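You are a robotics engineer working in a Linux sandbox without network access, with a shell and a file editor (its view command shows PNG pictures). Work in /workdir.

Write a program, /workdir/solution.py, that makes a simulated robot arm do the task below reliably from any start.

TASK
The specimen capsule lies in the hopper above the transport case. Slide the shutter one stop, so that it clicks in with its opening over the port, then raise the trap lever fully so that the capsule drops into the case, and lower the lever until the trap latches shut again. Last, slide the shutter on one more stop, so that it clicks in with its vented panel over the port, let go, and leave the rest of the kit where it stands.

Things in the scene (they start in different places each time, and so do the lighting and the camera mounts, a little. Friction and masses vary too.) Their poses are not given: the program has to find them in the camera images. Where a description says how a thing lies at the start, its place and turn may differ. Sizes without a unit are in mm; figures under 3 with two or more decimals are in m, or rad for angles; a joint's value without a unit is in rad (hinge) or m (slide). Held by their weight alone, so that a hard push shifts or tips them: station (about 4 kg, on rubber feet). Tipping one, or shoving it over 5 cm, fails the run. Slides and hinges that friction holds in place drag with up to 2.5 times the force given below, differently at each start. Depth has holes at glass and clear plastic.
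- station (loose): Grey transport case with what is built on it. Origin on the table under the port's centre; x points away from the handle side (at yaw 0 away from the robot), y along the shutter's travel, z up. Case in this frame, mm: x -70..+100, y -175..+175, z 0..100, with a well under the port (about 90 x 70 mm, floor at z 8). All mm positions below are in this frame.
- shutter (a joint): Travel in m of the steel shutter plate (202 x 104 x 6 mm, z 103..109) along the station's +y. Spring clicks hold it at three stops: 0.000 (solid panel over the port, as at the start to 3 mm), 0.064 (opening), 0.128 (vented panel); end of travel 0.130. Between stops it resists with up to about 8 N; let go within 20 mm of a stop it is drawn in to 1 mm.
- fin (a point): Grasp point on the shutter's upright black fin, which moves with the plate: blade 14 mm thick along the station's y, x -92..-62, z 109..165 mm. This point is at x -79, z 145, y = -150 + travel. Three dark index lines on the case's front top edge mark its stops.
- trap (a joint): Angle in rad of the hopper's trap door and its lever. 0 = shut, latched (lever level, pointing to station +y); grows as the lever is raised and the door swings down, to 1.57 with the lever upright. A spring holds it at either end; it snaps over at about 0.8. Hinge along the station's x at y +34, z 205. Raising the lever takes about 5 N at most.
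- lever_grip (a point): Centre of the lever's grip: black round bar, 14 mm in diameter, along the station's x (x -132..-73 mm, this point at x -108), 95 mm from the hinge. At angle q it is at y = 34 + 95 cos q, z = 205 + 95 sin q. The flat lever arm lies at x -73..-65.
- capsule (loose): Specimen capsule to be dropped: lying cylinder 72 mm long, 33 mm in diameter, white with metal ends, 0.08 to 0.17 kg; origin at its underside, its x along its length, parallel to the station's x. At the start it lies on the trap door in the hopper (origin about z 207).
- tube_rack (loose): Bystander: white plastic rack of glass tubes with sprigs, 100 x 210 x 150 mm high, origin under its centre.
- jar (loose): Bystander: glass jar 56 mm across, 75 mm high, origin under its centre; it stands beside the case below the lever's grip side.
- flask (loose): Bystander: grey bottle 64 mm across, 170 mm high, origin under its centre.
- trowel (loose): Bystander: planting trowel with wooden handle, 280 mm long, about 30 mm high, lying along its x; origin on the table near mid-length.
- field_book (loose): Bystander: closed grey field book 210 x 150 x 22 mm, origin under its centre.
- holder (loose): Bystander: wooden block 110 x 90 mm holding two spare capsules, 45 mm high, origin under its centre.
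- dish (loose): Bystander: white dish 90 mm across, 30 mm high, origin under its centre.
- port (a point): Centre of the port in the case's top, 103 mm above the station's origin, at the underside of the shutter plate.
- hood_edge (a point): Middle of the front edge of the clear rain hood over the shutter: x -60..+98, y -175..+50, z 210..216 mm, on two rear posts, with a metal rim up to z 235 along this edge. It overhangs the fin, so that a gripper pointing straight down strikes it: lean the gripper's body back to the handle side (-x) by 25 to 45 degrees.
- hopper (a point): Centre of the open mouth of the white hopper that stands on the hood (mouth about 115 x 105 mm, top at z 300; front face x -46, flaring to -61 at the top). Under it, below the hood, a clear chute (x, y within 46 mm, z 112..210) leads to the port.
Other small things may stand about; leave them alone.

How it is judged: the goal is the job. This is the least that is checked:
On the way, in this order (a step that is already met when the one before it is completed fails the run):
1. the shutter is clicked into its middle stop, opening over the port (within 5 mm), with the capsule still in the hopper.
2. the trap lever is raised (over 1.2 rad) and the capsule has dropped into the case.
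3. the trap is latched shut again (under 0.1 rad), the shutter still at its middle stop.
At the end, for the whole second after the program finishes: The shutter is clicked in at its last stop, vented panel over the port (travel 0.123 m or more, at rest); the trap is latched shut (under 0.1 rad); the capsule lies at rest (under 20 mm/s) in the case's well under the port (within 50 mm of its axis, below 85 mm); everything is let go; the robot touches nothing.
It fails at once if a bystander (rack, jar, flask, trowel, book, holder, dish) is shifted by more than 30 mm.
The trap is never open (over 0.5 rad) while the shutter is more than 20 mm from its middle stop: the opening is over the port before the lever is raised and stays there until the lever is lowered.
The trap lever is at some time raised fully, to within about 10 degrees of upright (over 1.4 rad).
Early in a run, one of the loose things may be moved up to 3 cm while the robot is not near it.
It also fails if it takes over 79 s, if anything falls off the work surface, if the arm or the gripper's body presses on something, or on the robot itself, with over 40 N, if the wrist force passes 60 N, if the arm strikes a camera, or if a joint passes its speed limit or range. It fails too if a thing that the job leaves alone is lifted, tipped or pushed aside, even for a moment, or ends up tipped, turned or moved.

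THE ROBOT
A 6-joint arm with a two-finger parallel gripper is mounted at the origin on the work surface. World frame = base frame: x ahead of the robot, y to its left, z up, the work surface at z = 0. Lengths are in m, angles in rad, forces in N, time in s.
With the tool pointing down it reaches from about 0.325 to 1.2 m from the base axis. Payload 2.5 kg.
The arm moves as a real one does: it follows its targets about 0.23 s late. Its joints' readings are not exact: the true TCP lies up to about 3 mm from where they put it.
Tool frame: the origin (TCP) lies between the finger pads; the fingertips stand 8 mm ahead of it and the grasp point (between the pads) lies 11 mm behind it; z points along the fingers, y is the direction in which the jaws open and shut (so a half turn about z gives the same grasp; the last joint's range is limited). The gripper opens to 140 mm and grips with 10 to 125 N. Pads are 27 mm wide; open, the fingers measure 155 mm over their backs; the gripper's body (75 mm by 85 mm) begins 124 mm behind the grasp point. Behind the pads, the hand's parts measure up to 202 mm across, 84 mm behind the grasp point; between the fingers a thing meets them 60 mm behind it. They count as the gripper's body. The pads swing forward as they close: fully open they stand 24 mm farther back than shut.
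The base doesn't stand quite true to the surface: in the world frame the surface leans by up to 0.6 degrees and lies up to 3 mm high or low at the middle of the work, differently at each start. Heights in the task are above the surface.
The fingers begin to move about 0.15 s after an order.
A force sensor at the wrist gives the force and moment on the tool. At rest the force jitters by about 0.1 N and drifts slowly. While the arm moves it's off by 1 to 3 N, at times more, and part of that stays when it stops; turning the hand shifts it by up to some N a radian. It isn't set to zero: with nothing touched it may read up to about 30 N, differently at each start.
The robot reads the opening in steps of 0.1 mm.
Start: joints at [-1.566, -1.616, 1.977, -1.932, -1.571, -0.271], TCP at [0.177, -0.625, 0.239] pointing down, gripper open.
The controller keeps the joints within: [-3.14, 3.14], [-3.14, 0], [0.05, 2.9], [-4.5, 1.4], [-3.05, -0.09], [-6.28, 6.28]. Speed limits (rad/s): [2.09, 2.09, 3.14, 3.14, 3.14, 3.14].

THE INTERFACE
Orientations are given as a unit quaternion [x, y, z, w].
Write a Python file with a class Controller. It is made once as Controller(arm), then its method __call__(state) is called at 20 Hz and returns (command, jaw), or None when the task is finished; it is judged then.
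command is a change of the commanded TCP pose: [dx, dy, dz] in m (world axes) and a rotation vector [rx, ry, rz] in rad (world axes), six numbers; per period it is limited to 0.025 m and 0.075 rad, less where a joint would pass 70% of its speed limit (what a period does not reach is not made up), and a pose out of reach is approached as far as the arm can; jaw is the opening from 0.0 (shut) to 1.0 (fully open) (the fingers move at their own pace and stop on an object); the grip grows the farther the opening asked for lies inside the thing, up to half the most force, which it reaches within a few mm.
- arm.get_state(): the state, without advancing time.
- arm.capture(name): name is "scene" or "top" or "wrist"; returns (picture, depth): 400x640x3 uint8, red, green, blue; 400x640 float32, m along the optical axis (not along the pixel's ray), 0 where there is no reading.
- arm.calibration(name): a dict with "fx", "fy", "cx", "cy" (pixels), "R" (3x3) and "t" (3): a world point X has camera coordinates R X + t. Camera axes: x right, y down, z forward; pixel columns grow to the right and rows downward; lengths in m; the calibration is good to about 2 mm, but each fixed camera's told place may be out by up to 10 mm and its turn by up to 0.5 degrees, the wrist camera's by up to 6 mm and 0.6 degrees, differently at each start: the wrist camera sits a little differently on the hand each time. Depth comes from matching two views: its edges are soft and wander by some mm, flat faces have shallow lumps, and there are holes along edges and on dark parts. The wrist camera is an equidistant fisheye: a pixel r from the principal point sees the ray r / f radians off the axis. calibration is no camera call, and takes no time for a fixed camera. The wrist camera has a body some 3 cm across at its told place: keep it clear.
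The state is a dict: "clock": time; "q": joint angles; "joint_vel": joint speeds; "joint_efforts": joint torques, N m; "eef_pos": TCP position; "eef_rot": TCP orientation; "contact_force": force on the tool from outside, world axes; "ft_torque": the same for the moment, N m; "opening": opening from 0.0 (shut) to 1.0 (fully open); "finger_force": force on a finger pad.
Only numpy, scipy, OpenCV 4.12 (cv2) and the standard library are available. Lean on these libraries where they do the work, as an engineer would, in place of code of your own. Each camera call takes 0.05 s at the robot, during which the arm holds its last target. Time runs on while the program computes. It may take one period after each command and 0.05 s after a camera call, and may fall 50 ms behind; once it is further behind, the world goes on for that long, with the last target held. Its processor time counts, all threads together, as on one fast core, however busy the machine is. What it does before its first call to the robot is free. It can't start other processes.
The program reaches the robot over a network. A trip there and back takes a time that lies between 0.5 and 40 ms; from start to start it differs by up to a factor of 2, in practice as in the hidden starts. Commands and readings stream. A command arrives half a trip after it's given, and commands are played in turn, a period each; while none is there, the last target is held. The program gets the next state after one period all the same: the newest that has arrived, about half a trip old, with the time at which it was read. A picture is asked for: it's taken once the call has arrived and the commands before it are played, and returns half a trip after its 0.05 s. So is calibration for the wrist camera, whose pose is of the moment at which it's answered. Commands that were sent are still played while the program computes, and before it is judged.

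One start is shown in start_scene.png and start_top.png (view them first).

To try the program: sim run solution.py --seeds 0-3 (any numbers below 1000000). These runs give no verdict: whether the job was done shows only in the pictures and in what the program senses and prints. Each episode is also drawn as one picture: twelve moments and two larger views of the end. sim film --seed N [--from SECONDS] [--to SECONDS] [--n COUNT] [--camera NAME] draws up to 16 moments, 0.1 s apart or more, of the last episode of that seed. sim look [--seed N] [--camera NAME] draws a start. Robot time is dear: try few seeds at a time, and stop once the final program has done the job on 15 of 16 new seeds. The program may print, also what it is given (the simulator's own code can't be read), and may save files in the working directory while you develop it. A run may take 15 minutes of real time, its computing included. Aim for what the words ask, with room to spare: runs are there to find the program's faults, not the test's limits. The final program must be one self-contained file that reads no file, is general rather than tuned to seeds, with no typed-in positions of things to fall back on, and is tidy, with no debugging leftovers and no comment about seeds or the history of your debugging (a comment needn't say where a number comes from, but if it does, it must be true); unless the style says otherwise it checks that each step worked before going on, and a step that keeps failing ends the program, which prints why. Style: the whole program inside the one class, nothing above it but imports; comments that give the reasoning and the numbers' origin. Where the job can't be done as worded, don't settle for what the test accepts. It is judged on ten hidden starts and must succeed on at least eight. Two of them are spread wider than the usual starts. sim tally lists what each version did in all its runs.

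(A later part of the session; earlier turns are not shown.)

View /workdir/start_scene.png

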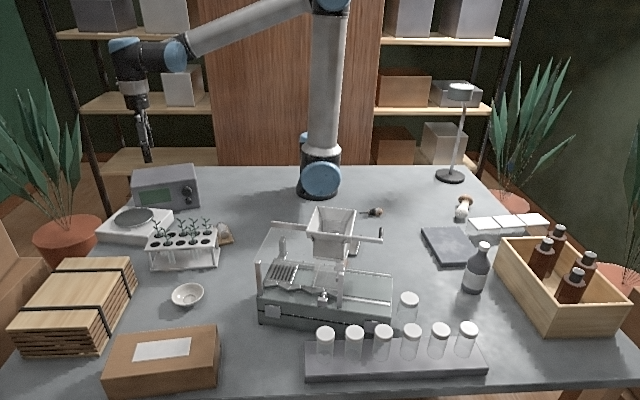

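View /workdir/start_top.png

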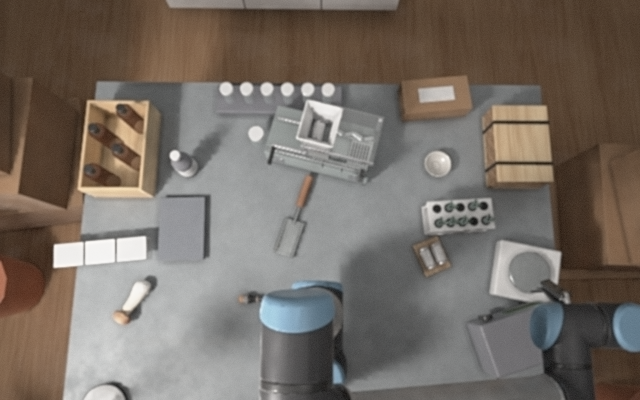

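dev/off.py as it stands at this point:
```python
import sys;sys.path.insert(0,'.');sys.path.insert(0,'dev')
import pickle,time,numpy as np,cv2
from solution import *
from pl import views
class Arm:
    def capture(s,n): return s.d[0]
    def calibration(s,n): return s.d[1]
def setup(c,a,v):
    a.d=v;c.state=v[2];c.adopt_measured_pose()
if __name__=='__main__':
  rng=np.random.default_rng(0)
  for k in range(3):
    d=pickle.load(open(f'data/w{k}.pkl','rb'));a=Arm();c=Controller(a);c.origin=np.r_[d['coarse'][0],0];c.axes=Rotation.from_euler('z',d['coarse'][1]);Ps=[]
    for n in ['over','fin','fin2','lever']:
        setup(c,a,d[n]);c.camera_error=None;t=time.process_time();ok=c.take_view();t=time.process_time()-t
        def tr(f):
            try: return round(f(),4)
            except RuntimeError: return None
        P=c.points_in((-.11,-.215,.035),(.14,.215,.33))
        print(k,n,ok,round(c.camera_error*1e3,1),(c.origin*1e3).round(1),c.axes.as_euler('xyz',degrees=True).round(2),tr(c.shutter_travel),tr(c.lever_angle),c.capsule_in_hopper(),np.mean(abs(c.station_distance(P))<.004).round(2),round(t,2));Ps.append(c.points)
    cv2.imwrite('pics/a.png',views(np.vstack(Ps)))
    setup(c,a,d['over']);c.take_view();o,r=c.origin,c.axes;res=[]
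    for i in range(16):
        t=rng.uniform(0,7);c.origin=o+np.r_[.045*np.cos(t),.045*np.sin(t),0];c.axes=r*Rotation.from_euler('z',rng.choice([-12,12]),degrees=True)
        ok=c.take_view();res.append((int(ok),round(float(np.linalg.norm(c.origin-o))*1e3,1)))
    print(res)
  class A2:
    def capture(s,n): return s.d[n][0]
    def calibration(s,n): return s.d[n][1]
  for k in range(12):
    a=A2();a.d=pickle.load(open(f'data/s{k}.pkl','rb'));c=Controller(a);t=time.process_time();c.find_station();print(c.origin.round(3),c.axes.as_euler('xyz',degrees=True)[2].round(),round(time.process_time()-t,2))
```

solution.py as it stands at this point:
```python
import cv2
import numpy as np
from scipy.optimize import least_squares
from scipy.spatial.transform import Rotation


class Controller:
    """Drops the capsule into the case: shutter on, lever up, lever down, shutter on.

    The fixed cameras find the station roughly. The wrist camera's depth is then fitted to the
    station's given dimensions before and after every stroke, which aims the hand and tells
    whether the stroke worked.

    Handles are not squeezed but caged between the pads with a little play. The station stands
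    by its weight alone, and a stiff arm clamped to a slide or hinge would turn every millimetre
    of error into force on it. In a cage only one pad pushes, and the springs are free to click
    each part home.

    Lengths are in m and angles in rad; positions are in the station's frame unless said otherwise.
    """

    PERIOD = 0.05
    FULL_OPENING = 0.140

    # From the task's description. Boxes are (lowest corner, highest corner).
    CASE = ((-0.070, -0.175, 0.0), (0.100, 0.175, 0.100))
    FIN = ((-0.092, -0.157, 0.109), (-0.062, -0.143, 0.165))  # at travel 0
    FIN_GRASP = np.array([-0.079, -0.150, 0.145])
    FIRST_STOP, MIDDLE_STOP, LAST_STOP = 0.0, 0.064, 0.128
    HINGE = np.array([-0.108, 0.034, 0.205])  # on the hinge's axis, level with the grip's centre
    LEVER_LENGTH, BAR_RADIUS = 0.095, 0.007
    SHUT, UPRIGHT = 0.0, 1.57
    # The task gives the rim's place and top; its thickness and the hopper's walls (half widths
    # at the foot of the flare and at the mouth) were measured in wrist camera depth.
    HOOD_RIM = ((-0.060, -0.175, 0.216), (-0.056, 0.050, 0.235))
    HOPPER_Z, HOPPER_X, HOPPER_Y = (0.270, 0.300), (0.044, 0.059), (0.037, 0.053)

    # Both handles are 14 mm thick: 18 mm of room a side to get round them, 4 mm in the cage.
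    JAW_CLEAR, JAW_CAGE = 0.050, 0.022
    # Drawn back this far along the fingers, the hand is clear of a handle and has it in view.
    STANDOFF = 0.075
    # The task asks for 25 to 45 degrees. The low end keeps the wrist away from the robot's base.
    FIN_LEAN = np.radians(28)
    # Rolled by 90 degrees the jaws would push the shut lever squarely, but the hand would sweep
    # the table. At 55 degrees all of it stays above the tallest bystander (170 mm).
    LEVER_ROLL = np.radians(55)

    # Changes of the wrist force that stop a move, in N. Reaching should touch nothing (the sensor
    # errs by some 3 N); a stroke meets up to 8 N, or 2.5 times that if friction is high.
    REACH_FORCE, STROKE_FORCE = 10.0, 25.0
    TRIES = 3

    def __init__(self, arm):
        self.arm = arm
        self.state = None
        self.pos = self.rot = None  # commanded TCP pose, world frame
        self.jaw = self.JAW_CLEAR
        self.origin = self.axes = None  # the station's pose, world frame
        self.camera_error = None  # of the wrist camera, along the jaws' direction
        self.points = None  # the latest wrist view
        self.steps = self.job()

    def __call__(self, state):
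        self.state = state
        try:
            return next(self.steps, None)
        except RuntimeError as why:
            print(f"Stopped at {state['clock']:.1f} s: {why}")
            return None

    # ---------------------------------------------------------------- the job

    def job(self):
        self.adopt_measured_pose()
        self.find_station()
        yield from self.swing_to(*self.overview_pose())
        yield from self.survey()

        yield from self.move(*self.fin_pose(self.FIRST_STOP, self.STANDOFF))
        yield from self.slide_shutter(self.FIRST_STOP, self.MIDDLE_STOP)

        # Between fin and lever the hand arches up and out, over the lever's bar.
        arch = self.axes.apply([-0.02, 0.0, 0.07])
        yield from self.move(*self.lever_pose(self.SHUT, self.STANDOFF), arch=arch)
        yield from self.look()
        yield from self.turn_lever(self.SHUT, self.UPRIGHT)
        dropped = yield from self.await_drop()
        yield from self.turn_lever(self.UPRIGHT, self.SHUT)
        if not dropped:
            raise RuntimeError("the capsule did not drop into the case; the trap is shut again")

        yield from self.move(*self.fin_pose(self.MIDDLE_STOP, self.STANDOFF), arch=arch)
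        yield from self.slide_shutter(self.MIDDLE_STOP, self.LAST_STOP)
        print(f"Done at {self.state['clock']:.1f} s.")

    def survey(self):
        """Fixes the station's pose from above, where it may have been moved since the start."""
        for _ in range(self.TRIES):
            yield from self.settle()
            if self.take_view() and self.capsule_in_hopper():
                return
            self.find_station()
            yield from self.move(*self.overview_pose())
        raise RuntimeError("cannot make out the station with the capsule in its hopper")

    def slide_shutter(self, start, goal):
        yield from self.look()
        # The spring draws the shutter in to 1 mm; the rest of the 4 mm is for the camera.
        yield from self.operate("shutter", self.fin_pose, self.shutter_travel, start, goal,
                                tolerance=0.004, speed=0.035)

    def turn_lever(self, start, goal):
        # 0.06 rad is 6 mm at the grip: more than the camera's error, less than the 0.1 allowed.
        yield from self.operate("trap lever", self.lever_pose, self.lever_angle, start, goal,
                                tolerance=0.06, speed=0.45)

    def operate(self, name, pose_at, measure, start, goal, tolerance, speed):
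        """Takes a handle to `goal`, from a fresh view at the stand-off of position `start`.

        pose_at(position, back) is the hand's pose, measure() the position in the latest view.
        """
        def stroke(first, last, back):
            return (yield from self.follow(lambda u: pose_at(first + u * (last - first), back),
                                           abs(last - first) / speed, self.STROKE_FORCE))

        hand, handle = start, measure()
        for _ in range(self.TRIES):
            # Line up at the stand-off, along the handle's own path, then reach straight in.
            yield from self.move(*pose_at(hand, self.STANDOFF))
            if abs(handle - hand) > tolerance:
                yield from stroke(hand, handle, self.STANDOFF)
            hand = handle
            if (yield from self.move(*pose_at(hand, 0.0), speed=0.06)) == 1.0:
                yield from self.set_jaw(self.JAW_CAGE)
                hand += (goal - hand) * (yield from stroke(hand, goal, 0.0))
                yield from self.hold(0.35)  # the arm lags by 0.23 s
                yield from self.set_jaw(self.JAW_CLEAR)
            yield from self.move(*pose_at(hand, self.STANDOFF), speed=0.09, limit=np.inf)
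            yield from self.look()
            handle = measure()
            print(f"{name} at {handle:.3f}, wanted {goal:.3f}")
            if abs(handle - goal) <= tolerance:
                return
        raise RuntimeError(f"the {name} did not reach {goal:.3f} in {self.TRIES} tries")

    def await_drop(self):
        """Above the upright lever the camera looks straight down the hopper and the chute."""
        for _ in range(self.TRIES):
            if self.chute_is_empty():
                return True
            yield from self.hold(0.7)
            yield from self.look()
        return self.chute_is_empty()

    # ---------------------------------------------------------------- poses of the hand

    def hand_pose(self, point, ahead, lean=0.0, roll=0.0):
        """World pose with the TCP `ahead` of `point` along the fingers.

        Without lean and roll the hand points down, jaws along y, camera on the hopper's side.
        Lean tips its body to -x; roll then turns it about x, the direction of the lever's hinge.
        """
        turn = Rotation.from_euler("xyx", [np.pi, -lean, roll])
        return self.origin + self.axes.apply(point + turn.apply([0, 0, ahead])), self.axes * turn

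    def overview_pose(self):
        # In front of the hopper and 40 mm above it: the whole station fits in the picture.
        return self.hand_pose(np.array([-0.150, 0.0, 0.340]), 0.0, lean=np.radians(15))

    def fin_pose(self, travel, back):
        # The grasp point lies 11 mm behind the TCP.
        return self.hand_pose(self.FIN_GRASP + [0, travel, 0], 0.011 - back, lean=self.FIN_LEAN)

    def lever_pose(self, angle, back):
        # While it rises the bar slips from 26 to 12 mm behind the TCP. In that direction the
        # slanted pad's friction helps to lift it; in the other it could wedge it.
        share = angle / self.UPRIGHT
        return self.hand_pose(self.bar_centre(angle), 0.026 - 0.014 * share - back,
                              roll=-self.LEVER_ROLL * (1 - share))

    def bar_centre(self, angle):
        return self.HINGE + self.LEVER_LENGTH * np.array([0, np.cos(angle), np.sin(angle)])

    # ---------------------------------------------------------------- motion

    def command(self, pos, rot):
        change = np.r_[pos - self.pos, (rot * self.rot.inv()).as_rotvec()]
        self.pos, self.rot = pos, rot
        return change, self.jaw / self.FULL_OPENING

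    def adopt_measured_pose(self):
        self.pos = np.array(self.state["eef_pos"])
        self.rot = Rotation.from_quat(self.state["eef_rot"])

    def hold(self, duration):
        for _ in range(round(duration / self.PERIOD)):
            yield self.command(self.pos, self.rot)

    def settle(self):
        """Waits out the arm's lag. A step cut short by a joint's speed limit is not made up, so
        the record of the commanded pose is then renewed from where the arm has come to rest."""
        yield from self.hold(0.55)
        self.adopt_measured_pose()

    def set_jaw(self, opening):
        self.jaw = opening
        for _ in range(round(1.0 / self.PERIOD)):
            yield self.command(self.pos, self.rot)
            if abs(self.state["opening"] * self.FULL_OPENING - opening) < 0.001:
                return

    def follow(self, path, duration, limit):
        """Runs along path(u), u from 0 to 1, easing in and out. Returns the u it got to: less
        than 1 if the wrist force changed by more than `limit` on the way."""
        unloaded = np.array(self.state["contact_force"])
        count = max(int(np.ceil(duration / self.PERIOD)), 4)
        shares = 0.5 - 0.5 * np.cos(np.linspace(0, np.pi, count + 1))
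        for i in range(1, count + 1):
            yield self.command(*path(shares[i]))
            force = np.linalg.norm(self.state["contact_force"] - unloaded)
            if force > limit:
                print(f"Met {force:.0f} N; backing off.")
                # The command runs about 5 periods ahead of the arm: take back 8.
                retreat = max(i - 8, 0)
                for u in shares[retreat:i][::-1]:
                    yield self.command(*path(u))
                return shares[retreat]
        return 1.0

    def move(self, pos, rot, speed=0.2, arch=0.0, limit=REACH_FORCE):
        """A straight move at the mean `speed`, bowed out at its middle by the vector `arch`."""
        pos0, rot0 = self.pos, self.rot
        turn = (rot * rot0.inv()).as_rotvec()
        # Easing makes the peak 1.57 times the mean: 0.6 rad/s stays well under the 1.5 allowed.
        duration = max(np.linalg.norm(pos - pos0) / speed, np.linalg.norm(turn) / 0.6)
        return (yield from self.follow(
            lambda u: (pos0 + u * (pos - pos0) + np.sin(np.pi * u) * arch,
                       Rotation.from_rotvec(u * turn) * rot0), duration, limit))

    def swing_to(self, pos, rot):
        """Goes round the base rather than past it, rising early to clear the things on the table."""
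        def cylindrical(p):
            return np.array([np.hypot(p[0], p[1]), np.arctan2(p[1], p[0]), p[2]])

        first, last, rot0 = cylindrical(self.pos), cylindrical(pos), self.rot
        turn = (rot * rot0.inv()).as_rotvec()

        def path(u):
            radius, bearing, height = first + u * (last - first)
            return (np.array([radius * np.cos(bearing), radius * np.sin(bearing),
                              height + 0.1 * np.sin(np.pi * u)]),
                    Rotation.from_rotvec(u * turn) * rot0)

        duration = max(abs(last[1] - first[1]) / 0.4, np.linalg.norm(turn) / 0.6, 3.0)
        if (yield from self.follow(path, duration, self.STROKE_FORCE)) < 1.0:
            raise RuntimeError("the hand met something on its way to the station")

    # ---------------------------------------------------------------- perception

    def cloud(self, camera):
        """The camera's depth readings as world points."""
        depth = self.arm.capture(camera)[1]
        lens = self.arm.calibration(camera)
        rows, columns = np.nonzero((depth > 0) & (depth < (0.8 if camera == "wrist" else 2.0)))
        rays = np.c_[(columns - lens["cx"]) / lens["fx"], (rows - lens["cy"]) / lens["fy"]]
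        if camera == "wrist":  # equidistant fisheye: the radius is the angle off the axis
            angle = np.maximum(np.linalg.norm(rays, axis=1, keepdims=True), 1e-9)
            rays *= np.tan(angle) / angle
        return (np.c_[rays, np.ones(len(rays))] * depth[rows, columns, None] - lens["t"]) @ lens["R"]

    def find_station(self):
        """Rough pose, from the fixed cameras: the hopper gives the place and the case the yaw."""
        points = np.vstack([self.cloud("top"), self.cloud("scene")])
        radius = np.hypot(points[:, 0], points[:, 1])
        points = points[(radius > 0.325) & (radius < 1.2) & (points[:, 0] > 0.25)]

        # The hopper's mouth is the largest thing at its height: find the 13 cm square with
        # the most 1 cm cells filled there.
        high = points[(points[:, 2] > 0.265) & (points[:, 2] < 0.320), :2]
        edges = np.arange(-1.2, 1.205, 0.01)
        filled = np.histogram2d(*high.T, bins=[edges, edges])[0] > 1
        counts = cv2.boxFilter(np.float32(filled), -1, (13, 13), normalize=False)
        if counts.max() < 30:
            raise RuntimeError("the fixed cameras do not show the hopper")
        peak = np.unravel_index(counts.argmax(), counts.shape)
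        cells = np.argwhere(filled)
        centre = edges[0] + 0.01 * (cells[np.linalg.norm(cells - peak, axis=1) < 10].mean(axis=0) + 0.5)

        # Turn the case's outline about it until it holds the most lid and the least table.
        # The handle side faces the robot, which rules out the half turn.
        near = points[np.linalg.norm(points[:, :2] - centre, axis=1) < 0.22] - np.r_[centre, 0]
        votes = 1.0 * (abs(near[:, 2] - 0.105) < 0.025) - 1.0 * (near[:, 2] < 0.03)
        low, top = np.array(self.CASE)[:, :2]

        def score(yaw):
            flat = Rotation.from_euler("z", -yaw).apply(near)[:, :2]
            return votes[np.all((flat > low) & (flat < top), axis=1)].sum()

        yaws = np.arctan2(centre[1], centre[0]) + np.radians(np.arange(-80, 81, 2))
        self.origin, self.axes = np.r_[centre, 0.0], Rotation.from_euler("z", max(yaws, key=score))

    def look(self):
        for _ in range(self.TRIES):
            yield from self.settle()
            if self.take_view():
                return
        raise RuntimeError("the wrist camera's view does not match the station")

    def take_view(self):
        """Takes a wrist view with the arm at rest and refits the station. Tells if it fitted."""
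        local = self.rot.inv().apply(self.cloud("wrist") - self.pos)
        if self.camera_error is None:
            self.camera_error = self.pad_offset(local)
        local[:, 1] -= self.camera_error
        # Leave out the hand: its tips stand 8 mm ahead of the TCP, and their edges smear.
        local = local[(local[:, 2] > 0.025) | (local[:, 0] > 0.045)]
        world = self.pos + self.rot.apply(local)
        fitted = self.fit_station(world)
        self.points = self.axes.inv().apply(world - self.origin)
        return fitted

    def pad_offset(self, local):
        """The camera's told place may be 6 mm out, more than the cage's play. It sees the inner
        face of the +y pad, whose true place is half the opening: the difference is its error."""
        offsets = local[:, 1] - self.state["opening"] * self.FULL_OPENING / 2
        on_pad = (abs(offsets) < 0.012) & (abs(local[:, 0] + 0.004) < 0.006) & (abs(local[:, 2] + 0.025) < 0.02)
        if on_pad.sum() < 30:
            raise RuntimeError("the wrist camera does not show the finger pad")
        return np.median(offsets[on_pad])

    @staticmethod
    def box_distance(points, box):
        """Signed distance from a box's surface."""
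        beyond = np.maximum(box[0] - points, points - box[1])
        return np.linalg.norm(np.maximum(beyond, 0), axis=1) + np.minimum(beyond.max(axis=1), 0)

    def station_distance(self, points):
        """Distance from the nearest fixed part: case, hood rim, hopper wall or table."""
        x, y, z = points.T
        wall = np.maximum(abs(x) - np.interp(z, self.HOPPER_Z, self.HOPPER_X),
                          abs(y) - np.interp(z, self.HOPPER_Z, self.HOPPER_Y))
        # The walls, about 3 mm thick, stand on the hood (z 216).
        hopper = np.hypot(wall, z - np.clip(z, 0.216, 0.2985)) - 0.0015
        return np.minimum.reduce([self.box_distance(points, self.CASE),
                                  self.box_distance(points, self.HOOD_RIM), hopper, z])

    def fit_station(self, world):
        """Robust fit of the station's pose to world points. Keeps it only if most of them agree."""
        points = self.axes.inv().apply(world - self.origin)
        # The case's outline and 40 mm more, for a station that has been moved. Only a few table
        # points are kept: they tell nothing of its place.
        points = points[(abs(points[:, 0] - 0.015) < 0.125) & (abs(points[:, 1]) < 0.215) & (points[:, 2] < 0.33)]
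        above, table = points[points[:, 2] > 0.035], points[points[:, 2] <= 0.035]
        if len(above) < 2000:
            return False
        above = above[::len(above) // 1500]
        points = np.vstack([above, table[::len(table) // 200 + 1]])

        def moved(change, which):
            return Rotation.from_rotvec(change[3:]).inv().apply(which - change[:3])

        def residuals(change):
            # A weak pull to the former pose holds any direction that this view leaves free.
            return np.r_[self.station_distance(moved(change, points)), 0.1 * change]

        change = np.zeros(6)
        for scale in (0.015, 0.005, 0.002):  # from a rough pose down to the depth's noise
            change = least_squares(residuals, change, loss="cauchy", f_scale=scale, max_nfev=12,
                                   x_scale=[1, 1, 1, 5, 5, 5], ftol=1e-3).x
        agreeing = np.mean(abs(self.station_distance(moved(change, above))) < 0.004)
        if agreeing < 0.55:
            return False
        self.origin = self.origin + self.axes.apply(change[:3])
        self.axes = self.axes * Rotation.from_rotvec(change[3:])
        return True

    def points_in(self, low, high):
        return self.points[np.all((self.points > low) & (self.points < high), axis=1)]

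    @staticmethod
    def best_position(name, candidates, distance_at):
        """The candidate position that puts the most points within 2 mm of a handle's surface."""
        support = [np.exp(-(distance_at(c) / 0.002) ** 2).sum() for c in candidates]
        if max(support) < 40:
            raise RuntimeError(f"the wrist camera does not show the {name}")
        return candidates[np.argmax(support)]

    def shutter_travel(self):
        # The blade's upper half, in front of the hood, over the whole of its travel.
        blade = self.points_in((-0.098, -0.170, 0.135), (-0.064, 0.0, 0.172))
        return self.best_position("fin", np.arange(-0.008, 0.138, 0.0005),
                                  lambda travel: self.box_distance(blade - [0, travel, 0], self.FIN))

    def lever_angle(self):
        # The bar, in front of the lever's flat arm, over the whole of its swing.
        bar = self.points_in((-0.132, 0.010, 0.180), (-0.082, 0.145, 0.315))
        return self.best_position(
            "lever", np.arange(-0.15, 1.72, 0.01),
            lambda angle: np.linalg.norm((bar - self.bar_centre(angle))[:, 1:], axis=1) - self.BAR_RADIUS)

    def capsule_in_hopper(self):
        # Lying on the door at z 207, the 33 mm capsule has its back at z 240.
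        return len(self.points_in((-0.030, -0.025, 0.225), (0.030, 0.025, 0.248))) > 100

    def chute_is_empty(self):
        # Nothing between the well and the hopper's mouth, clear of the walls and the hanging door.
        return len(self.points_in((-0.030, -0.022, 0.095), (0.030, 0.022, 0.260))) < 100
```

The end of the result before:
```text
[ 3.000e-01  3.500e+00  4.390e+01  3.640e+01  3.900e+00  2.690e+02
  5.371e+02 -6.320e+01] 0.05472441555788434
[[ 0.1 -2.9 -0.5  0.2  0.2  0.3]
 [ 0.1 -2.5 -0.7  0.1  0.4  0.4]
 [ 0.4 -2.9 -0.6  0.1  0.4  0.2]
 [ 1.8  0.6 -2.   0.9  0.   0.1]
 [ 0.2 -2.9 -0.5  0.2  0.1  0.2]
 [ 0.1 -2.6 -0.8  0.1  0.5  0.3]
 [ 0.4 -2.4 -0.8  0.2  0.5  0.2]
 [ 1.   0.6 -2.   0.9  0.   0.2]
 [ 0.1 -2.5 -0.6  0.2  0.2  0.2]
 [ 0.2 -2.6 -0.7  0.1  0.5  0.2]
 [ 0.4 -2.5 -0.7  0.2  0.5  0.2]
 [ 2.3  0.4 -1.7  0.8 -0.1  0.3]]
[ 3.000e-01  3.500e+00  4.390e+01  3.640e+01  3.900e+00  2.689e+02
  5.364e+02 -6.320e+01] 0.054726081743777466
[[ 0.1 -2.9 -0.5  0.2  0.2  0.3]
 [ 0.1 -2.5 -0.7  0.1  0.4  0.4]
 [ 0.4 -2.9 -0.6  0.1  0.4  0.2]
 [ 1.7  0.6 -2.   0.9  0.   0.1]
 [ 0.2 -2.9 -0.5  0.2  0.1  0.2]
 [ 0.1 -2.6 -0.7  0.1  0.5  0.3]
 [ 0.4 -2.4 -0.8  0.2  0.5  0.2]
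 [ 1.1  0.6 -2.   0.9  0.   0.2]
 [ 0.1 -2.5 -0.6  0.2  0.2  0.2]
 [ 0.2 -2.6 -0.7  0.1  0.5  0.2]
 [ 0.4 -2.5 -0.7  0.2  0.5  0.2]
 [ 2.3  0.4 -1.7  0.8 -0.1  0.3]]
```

```bash
cd /workdir; python3 - <<'E'
s=open('solution.py').read()
a=s.index("    # The task gives the rim's place");b=s.index("    # Both handles are 14")
s=s[:a]+'''    # The task gives these two only in part; the rest was measured in wrist camera depth.
    HOOD_RIM = ((-0.063, -0.175, 0.210), (-0.059, 0.050, 0.235))
    HOPPER_CENTRE = np.array([0.0, 0.0035])
    HOPPER_HALF_WIDTHS = np.array([0.044, 0.0365])  # to the middle of the wall, below the flare
    HOPPER_WALL, FLARE_FOOT, FLARE_SLOPE = 0.004, 0.269, 0.53

'''+s[b:]
a=s.index("    def station_distance");b=s.index("    def fit_station")
s=s[:a]+'''    def hopper_distance(self, points, eye):
        """Distance from that face of the nearest wall which a camera at `eye` can see."""
        flat, z = points[:, :2] - self.HOPPER_CENTRE, points[:, 2]
        slope = self.FLARE_SLOPE * (z > self.FLARE_FOOT)
        beyond = abs(flat) - self.HOPPER_HALF_WIDTHS - (slope * (z - self.FLARE_FOOT))[:, None]
        wall = np.arange(len(points)), beyond.argmax(axis=1)
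        sight = eye - points
        outward = np.sign(np.sign(flat[wall]) * sight[wall] - slope * sight[:, 2])
        return np.hypot(beyond[wall] - outward * self.HOPPER_WALL / 2, z - np.clip(z, 0.210, 0.300))

    def station_distance(self, points, eye):
        """Distance from the nearest fixed part: case, hood rim, hopper or table."""
        return np.abs([self.box_distance(points, self.CASE), self.box_distance(points, self.HOOD_RIM),
                       self.hopper_distance(points, eye), points[:, 2]]).min(axis=0)

'''+s[b:]
s=s.replace('''        """The camera's depth readings as world points."""
        depth = self.arm.capture(camera)[1]
        lens = self.arm.calibration(camera)
''','''        """The camera's depth readings as world points, and its own place."""
        depth = self.arm.capture(camera)[1]
        lens = self.arm.calibration(camera)
''')
s=s.replace('''        return (np.c_[rays, np.ones(len(rays))] * depth[rows, columns, None] - lens["t"]) @ lens["R"]
''','''        seen = np.c_[rays, np.ones(len(rays))] * depth[rows, columns, None]
        return (seen - lens["t"]) @ lens["R"], -lens["t"] @ lens["R"]
''')
s=s.replace('[self.cloud("top"), self.cloud("scene")]','[self.cloud("top")[0], self.cloud("scene")[0]]')
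s=s.replace('''        local = self.rot.inv().apply(self.cloud("wrist") - self.pos)
''','''        world, eye = self.cloud("wrist")
        local = self.rot.inv().apply(world - self.pos)
''')
s=s.replace("self.fit_station(world)","self.fit_station(world, eye)").replace("def fit_station(self, world):","def fit_station(self, world, eye):")
s=s.replace('''        points = self.axes.inv().apply(world - self.origin)
        # The case's''','''        points, eye = (self.axes.inv().apply(p - self.origin) for p in (world, eye))
        # The case's''')
s=s.replace("moved(change, points))","moved(change, points), eye)").replace("abs(self.station_distance(moved(change, above)))","self.station_distance(moved(change, above), eye)")
open('solution.py','w').write(s)
E
sed -i 's/c.station_distance(P))/c.station_distance(P,c.axes.inv().apply(-d[n][1]["t"]@d[n][1]["R"]-c.origin)))/' dev/off.py
OMP_NUM_THREADS=1 python3 dev/off.py | head -15
cat > dev/mk.py <<'E'
s=open('/workdir/solution.py').read()
s+='''

import pickle, os
_C=Controller
class Controller(_C):
    def __init__(s,arm):
        super().__init__(arm); s.tr=[]; s.views=[]
        class A:
            def capture(_,n):
                s.last=arm.capture(n); return s.last
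            def calibration(_,n):
                s.cal=arm.calibration(n); return s.cal
        s.arm=A()
    def take_view(s):
        ok=super().take_view()
        s.views.append((s.last,s.cal,s.state,s.origin,s.axes.as_quat(),s.points.astype('f4')))
        print('  view t=%.1f'%s.state['clock'],ok,(s.origin*1e3).round(1),s.axes.as_euler('xyz',degrees=True).round(1),'cam',round(s.camera_error*1e3,1),'q',s.state['q'].round(2))
        return ok
    def follow(s,path,duration,limit):
        i=len(s.tr);f0=s.state['contact_force'];t=s.state['clock']
        r=yield from super().follow(path,duration,limit)
        F=np.array([x[1] for x in s.tr[i:]])-f0;k=np.linalg.norm(F,axis=1).argmax()
        if np.linalg.norm(F[k])>3.5: print('    move %.1f-%.1f limit %s peak'%(t,s.state['clock'],limit),s.axes.inv().apply(F[k]).round(1),'at %.2f'%(k/len(F)))
        return r
    def __call__(s,st):
        s.tr.append((st['clock'],st['contact_force'],st['eef_pos'],st['opening'],st['q']))
        r=super().__call__(st)
        if r is None:
            n='/workdir/data/r_%d_%d.pkl'%(round(s.origin[0]*1e3),round(s.origin[1]*1e3));print(n)
            pickle.dump((s.tr,s.views),open(n,'wb'))
        return r
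'''
open('/workdir/dev/dbg.py','w').write(s)
E
python3 dev/mk.py; sim run dev/dbg.py --seeds 0-1
```

```text
0 over True -0.5 [ 621.7 -153.    -2.5] [  0.46   0.4  -41.06] -0.0005 -0.01 True 0.75 0.04
0 fin True 0.1 [ 624.9 -154.7   -2.9] [  0.6    0.36 -41.19] 0.0 -0.01 True 0.78 0.04
0 fin2 True -0.4 [ 623.4 -154.2   -3.6] [  0.46   0.4  -41.25] 0.0005 -0.01 True 0.78 0.04
0 lever True -0.2 [ 621.8 -155.7    1.1] [  0.05  -0.21 -41.05] None -0.01 False 0.85 0.03
[(1, 0.5), (1, 0.3), (1, 0.3), (1, 0.7), (1, 0.4), (1, 0.3), (1, 0.6), (1, 0.8), (1, 1.0), (1, 0.6), (1, 0.7), (1, 0.2), (1, 0.5), (1, 0.4), (1, 0.8), (1, 0.3)]
1 over True -0.2 [619.6  74.9   4.3] [ 0.98  0.33 -6.89] -0.0005 -0.01 True 0.75 0.03
1 fin True 0.5 [620.4  73.9   5.6] [ 1.01  0.26 -6.85] -0.0005 None True 0.78 0.03
1 fin2 True 0.4 [620.2  74.    4. ] [ 0.92  0.3  -6.7 ] 0.0005 -0.02 True 0.78 0.03
1 lever True 0.6 [619.3  73.7   2.6] [ 0.78  0.17 -7.33] None -0.01 False 0.84 0.03
[(1, 0.2), (1, 0.7), (1, 0.7), (1, 0.3), (1, 0.1), (1, 0.2), (1, 0.4), (1, 0.2), (1, 0.1), (1, 0.5), (1, 0.1), (1, 0.1), (1, 0.4), (1, 0.2), (1, 0.3), (1, 0.2)]
2 over True -4.9 [655.3 145.1  -2.2] [0.36 0.71 4.34] -0.001 0.0 True 0.76 0.03
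2 fin True -5.1 [656.5 143.7  -1.4] [0.41 0.72 4.24] -0.0005 -0.01 True 0.78 0.03
2 fin2 True -5.4 [656.2 143.8  -2.3] [0.34 0.73 4.39] -0.0005 -0.01 True 0.79 0.03
2 lever True -5.1 [654.7 142.3  -2.3] [0.22 0.7  3.84] None -0.01 False 0.85 0.02
[(1, 0.5), (1, 0.6), (1, 0.4), (1, 0.8), (1, 0.2), (1, 0.3), (1, 0.6), (1, 0.5), (1, 0.4), (1, 0.5), (1, 0.3), (1, 0.4), (1, 0.4), (1, 0.2), (1, 0.8), (1, 0.6)]
seed 0: ran (39.89 s, 0.38 s of it while the program computed)
  peaks (forces smoothed over 0.04 s; joint_speed as a share of its limit): {'wrist_N': 13.28, 'joint_speed': 0.52}
  printed:
        move 0.0-3.9 limit 25.0 peak [-3.4 -1.2 -2. ] at 0.91
      view t=4.5 True [619.7  75.6   4.3] [ 1.   0.3 -6.8] cam 0.5 q [-0.19 -2.13  2.22 -1.92 -1.56 -0.06]
      view t=6.2 True [620.6  73.4   5.8] [ 1.   0.2 -6.9] cam 0.5 q [-0.7  -2.19  2.57 -2.36 -1.3  -0.52]
        move 8.3-10.1 limit 25.0 peak [ 1.8 -8.2 -5.1] at 0.54
      view t=12.2 True [620.2  74.1   4.7] [ 1.1  0.3 -6.7] cam 0.5 q [-0.5  -2.16  2.57 -2.42 -1.38 -0.34]
    shutter at 0.064, wanted 0.064
      view t=14.7 True [619.5  73.4   3.1] [ 0.7  0.2 -7.3] cam 0.5 q [ 0.53 -1.32  1.77 -1.33 -2.27  0.9 ]
        move 16.7-20.2 limit 25.0 peak [ 1.   0.1 -3.8] at 0.24
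      view t=22.4 True [620.3  76.2   5.3] [ 1.1  0.2 -6.9] cam 0.5 q [-0.12 -1.88  1.96 -1.65 -1.56  0.01]
    trap lever at 1.570, wanted 1.570
        move 24.4-27.9 limit 25.0 peak [-2.3 12.9 -3.1] at 0.94
      view t=30.0 True [620.5  73.4   3.1] [ 0.8  0.1 -7.3] cam 0.5 q [ 0.53 -1.32  1.76 -1.33 -2.27  0.91]
    trap lever at -0.010, wanted 0.000
      view t=32.4 True [620.4  74.1   4.5] [ 1.1  0.3 -6.7] cam 0.5 q [-0.49 -2.16  2.57 -2.43 -1.39 -0.32]
        move 34.4-36.3 limit 25.0 peak [ 2.7 -8.3 -4.7] at 0.57
      view t=38.4 True [620.3  75.    3.7] [ 1.2  0.4 -6.7] cam 0.5 q [-0.3  -2.11  2.55 -2.49 -1.47 -0.15]
    shutter at 0.128, wanted 0.128
    Done at 38.4 s.
    /workdir/data/r_620_75.pkl
seed 1: ran (40.08 s, 0.29 s of it while the program computed)
  peaks (forces smoothed over 0.04 s; joint_speed as a share of its limit): {'wrist_N': 8.43, 'joint_speed': 0.49}
  printed:
        move 0.0-4.1 limit 25.0 peak [ 1.5  3.2 -0.7] at 0.77
      view t=4.7 True [655.3 145.4  -2.2] [0.4 0.7 4.4] cam -4.9 q [-0.08 -2.04  2.18 -1.97 -1.54 -0.13]
      view t=6.5 True [656.8 143.6  -1. ] [0.3 0.7 4.2] cam -4.9 q [-0.52 -1.99  2.49 -2.47 -1.3  -0.54]
        move 8.5-10.3 limit 25.0 peak [-2.2 -7.9 -1.3] at 0.59
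      view t=12.4 True [656.5 144.2  -1.6] [0.4 0.7 4.3] cam -4.9 q [-0.37 -1.99  2.5  -2.51 -1.37 -0.39]
    shutter at 0.064, wanted 0.064
        move 12.4-14.4 limit 10.0 peak [ 1.4  2.7 -2.1] at 0.97
      view t=15.0 True [654.6 142.4  -2.1] [0.2 0.8 3.9] cam -4.9 q [ 0.62 -1.3   1.78 -1.41 -2.33  0.81]
      view t=22.6 True [655.5 144.4  -0.8] [0.3 0.6 4.4] cam -4.9 q [-0.01 -1.79  1.9  -1.67 -1.57 -0.08]
    trap lever at 1.560, wanted 1.570
        move 24.5-28.0 limit 25.0 peak [-1.4  9.5 -1.9] at 0.93
      view t=30.1 True [654.9 142.5  -2.1] [0.2 0.7 4. ] cam -4.9 q [ 0.63 -1.3   1.78 -1.4  -2.33  0.81]
    trap lever at -0.010, wanted 0.000
        move 30.1-32.1 limit 10.0 peak [-0.9 -0.1  3.5] at 0.61
      view t=32.6 True [656.4 144.3  -1.7] [0.4 0.7 4.3] cam -4.9 q [-0.36 -2.    2.5  -2.51 -1.38 -0.39]
        move 34.6-36.5 limit 25.0 peak [-1.5 -8.3 -2.1] at 0.57
      view t=38.6 True [656.3 145.1  -2.1] [0.6 0.7 4.3] cam -4.9 q [-0.2  -1.97  2.49 -2.55 -1.44 -0.24]
    shutter at 0.128, wanted 0.128
    Done at 38.6 s.
    /workdir/data/r_656_145.pkl
seed 0 drawn, picture: /workdir/pics/film_17_0.png
seed 1 drawn, picture: /workdir/pics/film_17_1.png
2 run
```

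View /workdir/pics/film_17_0.png

```bash
cd /workdir; cat > dev/rv.py <<'E'
import pickle,cv2,numpy as np,sys
from scipy.spatial.transform import Rotation as Rot
tr,V=pickle.load(open(sys.argv[1],'rb'));rows=[]
for i in (4,5,7):
    im,dp=V[i][0]
    v=cv2.applyColorMap(np.clip((dp-.1)/.55*255,0,255).astype(np.uint8),cv2.COLORMAP_TURBO); v[dp==0]=0
    rows.append(np.hstack([im[:,:,::-1],v]))
cv2.imwrite('pics/a.png',np.vstack(rows))
R=Rot.from_quat(V[4][4]).inv();o=V[4][3]
for a,b in((16.2,21),(24,29)):
  f0=None
  for t,f,p,op,q in tr[::3]:
    if a<t<b:
        f0=f if f0 is None else f0
        print(round(t,2),R.apply(f-f0).round(1),(R.apply(p-o)*1e3).round(),round(op*140,1))
P=V[4][5];m=(abs(P[:,0])<.03)&(abs(P[:,1])<.022);print(np.histogram(P[m,2],np.arange(0,.31,.02))[0])
E
python3 dev/rv.py data/r_620_75.pkl
```

View /workdir/pics/a.png

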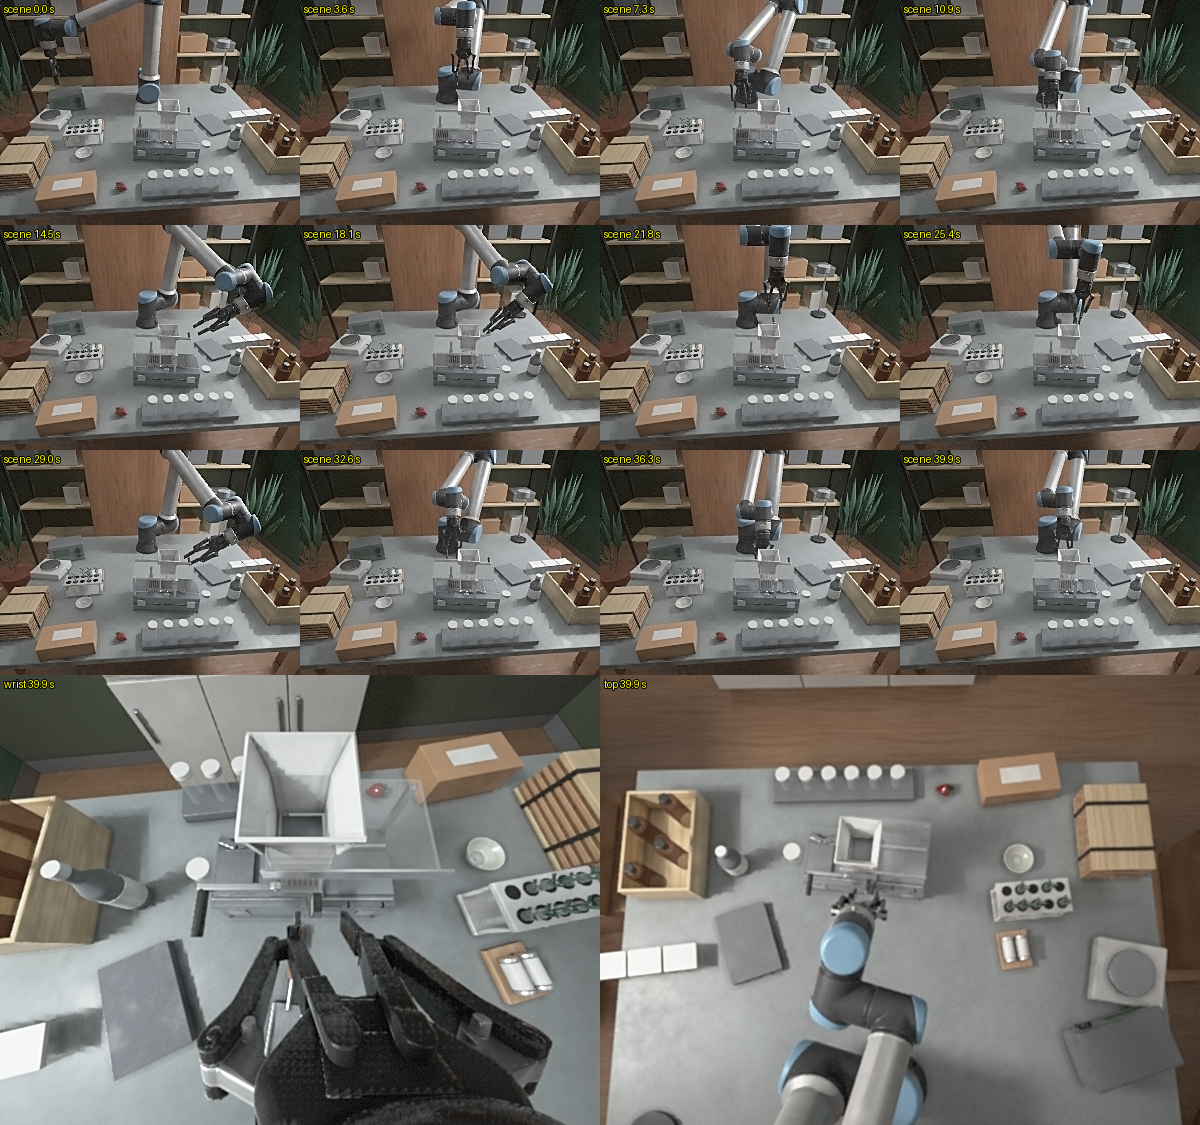

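```text
16.25 [0. 0. 0.] [-108.  118.  194.] 50.0
16.4 [-0.8 -0.1 -0.3] [-108.  112.  190.] 50.0
16.55 [-0.1  0.8 -0.4] [-108.  108.  187.] 47.7
16.7 [-0.5  1.  -0.4] [-108.  107.  186.] 22.0
16.85 [-0.3  1.  -0.4] [-108.  107.  186.] 22.0
17.0 [-0.2  0.6 -0.4] [-108.  107.  187.] 22.0
17.15 [-0.5  0.9 -0.1] [-108.  107.  188.] 22.0
17.3 [-0.6  0.8 -0.5] [-108.  107.  190.] 22.0
17.45 [-0.3  0.1 -2.2] [-108.  108.  193.] 22.0
17.6 [ 0.5  1.  -4.2] [-108.  108.  197.] 22.0
17.75 [ 0.4  1.  -3.1] [-108.  108.  203.] 22.0
17.9 [ 0.8  1.7 -3.2] [-108.  108.  209.] 22.0
18.05 [ 0.3  1.3 -2.3] [-108.  107.  216.] 22.0
18.2 [-0.2  0.2 -3. ] [-108.  105.  224.] 22.0
18.35 [ 0.4  1.5 -1.4] [-108.  103.  232.] 22.0
18.5 [-0.5  1.2 -1.5] [-108.   99.  240.] 22.0
18.65 [-0.6  2.  -1.5] [-108.   95.  248.] 22.0
18.8 [-0.4  2.3  0.1] [-108.   89.  255.] 22.0
18.95 [-0.1  1.7 -0.3] [-108.   83.  262.] 22.0
19.1 [-0.4  1.4  0.6] [-108.   76.  268.] 22.0
19.25 [-1.   0.6  0.2] [-108.   70.  272.] 22.0
19.4 [-0.1 -0.1 -1. ] [-108.   63.  276.] 22.0
19.55 [-0.   0.1 -0.7] [-108.   56.  279.] 22.0
19.7 [-0.  -0.5 -0.8] [-108.   50.  281.] 22.0
19.85 [-0.5 -0.6 -1.1] [-108.   45.  283.] 22.0
20.0 [ 0.   0.3 -0.7] [-108.   41.  284.] 22.0
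20.15 [-0.   0.5  0.5] [-108.   38.  285.] 22.0
20.3 [-0.3  1.4  0.8] [-108.   36.  285.] 22.0
20.45 [-0.   1.3  0.6] [-108.   34.  285.] 22.0
20.6 [0.4 1.4 0.7] [-108.   34.  285.] 22.0
20.75 [0.3 1.5 0.6] [-108.   34.  285.] 22.0
20.9 [0.2 1.5 0.6] [-108.   34.  285.] 48.0
24.07 [0. 0. 0.] [-108.   34.  294.] 50.0
24.22 [ 0.7 -0.1  1.3] [-108.   34.  290.] 47.7
24.37 [ 0.5 -0.4  1.3] [-108.   34.  289.] 22.0
24.52 [ 0.2 -0.6  1.4] [-108.   34.  288.] 22.0
24.67 [-0.1 -0.3  1.4] [-108.   34.  288.] 22.0
24.82 [-0.1 -0.4  0.8] [-108.   35.  288.] 22.0
24.97 [-0.4 -2.   2. ] [-108.   38.  288.] 22.0
25.12 [-0.5 -3.2  3.1] [-108.   41.  287.] 22.0
25.27 [ 0.1 -3.9  3.7] [-108.   45.  286.] 22.0
25.42 [ 0.1 -2.3  3.7] [-108.   51.  285.] 22.0
25.57 [ 0.6 -3.   2.9] [-108.   57.  282.] 22.0
25.72 [-0.9 -1.9  3.6] [-108.   63.  279.] 22.0
25.87 [ 0.5 -1.9  2.9] [-108.   70.  275.] 22.0
26.02 [-0.2 -1.6  2.9] [-108.   77.  270.] 22.0
26.17 [ 0.3 -1.2  1.2] [-108.   84.  264.] 22.0
26.32 [ 0.1 -1.3  1.4] [-108.   90.  258.] 22.0
26.47 [ 0.8 -0.8  1.2] [-108.   95.  250.] 22.0
26.62 [-0.5 -0.2  0.6] [-108.  100.  242.] 22.0
26.77 [ 0.2 -0.7 -0. ] [-108.  103.  234.] 22.0
26.92 [-0.3  3.3 -0.2] [-108.  106.  226.] 22.0
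27.07 [ 0.1  5.4 -0.1] [-108.  108.  219.] 22.0
27.22 [-1.1  7.7 -0.5] [-108.  109.  212.] 22.0
27.37 [-1.3  9.2 -1.3] [-108.  109.  206.] 22.0
27.52 [-0.9 11.5 -1.3] [-108.  109.  200.] 22.0
27.67 [-1.8 11.9 -2.2] [-108.  109.  196.] 22.0
27.82 [ 0.2 -0.6  0. ] [-108.  108.  193.] 22.0
27.97 [-0.1 -1.3 -0.1] [-108.  108.  191.] 22.0
28.12 [ 0.  -0.8  0.3] [-108.  108.  190.] 22.0
28.27 [-0.  -0.9 -0.1] [-108.  108.  190.] 22.0
28.42 [ 0.  -0.8  0.4] [-108.  108.  190.] 24.4
28.57 [ 0.3 -1.   0.2] [-108.  108.  190.] 49.9
28.72 [ 0.4 -0.9  0.2] [-108.  108.  190.] 50.0
28.87 [-0.4 -1.5 -0.1] [-108.  110.  192.] 50.0
[300 140  44   3   3   4   0   0   0   0   0   0   0   0   0]
```

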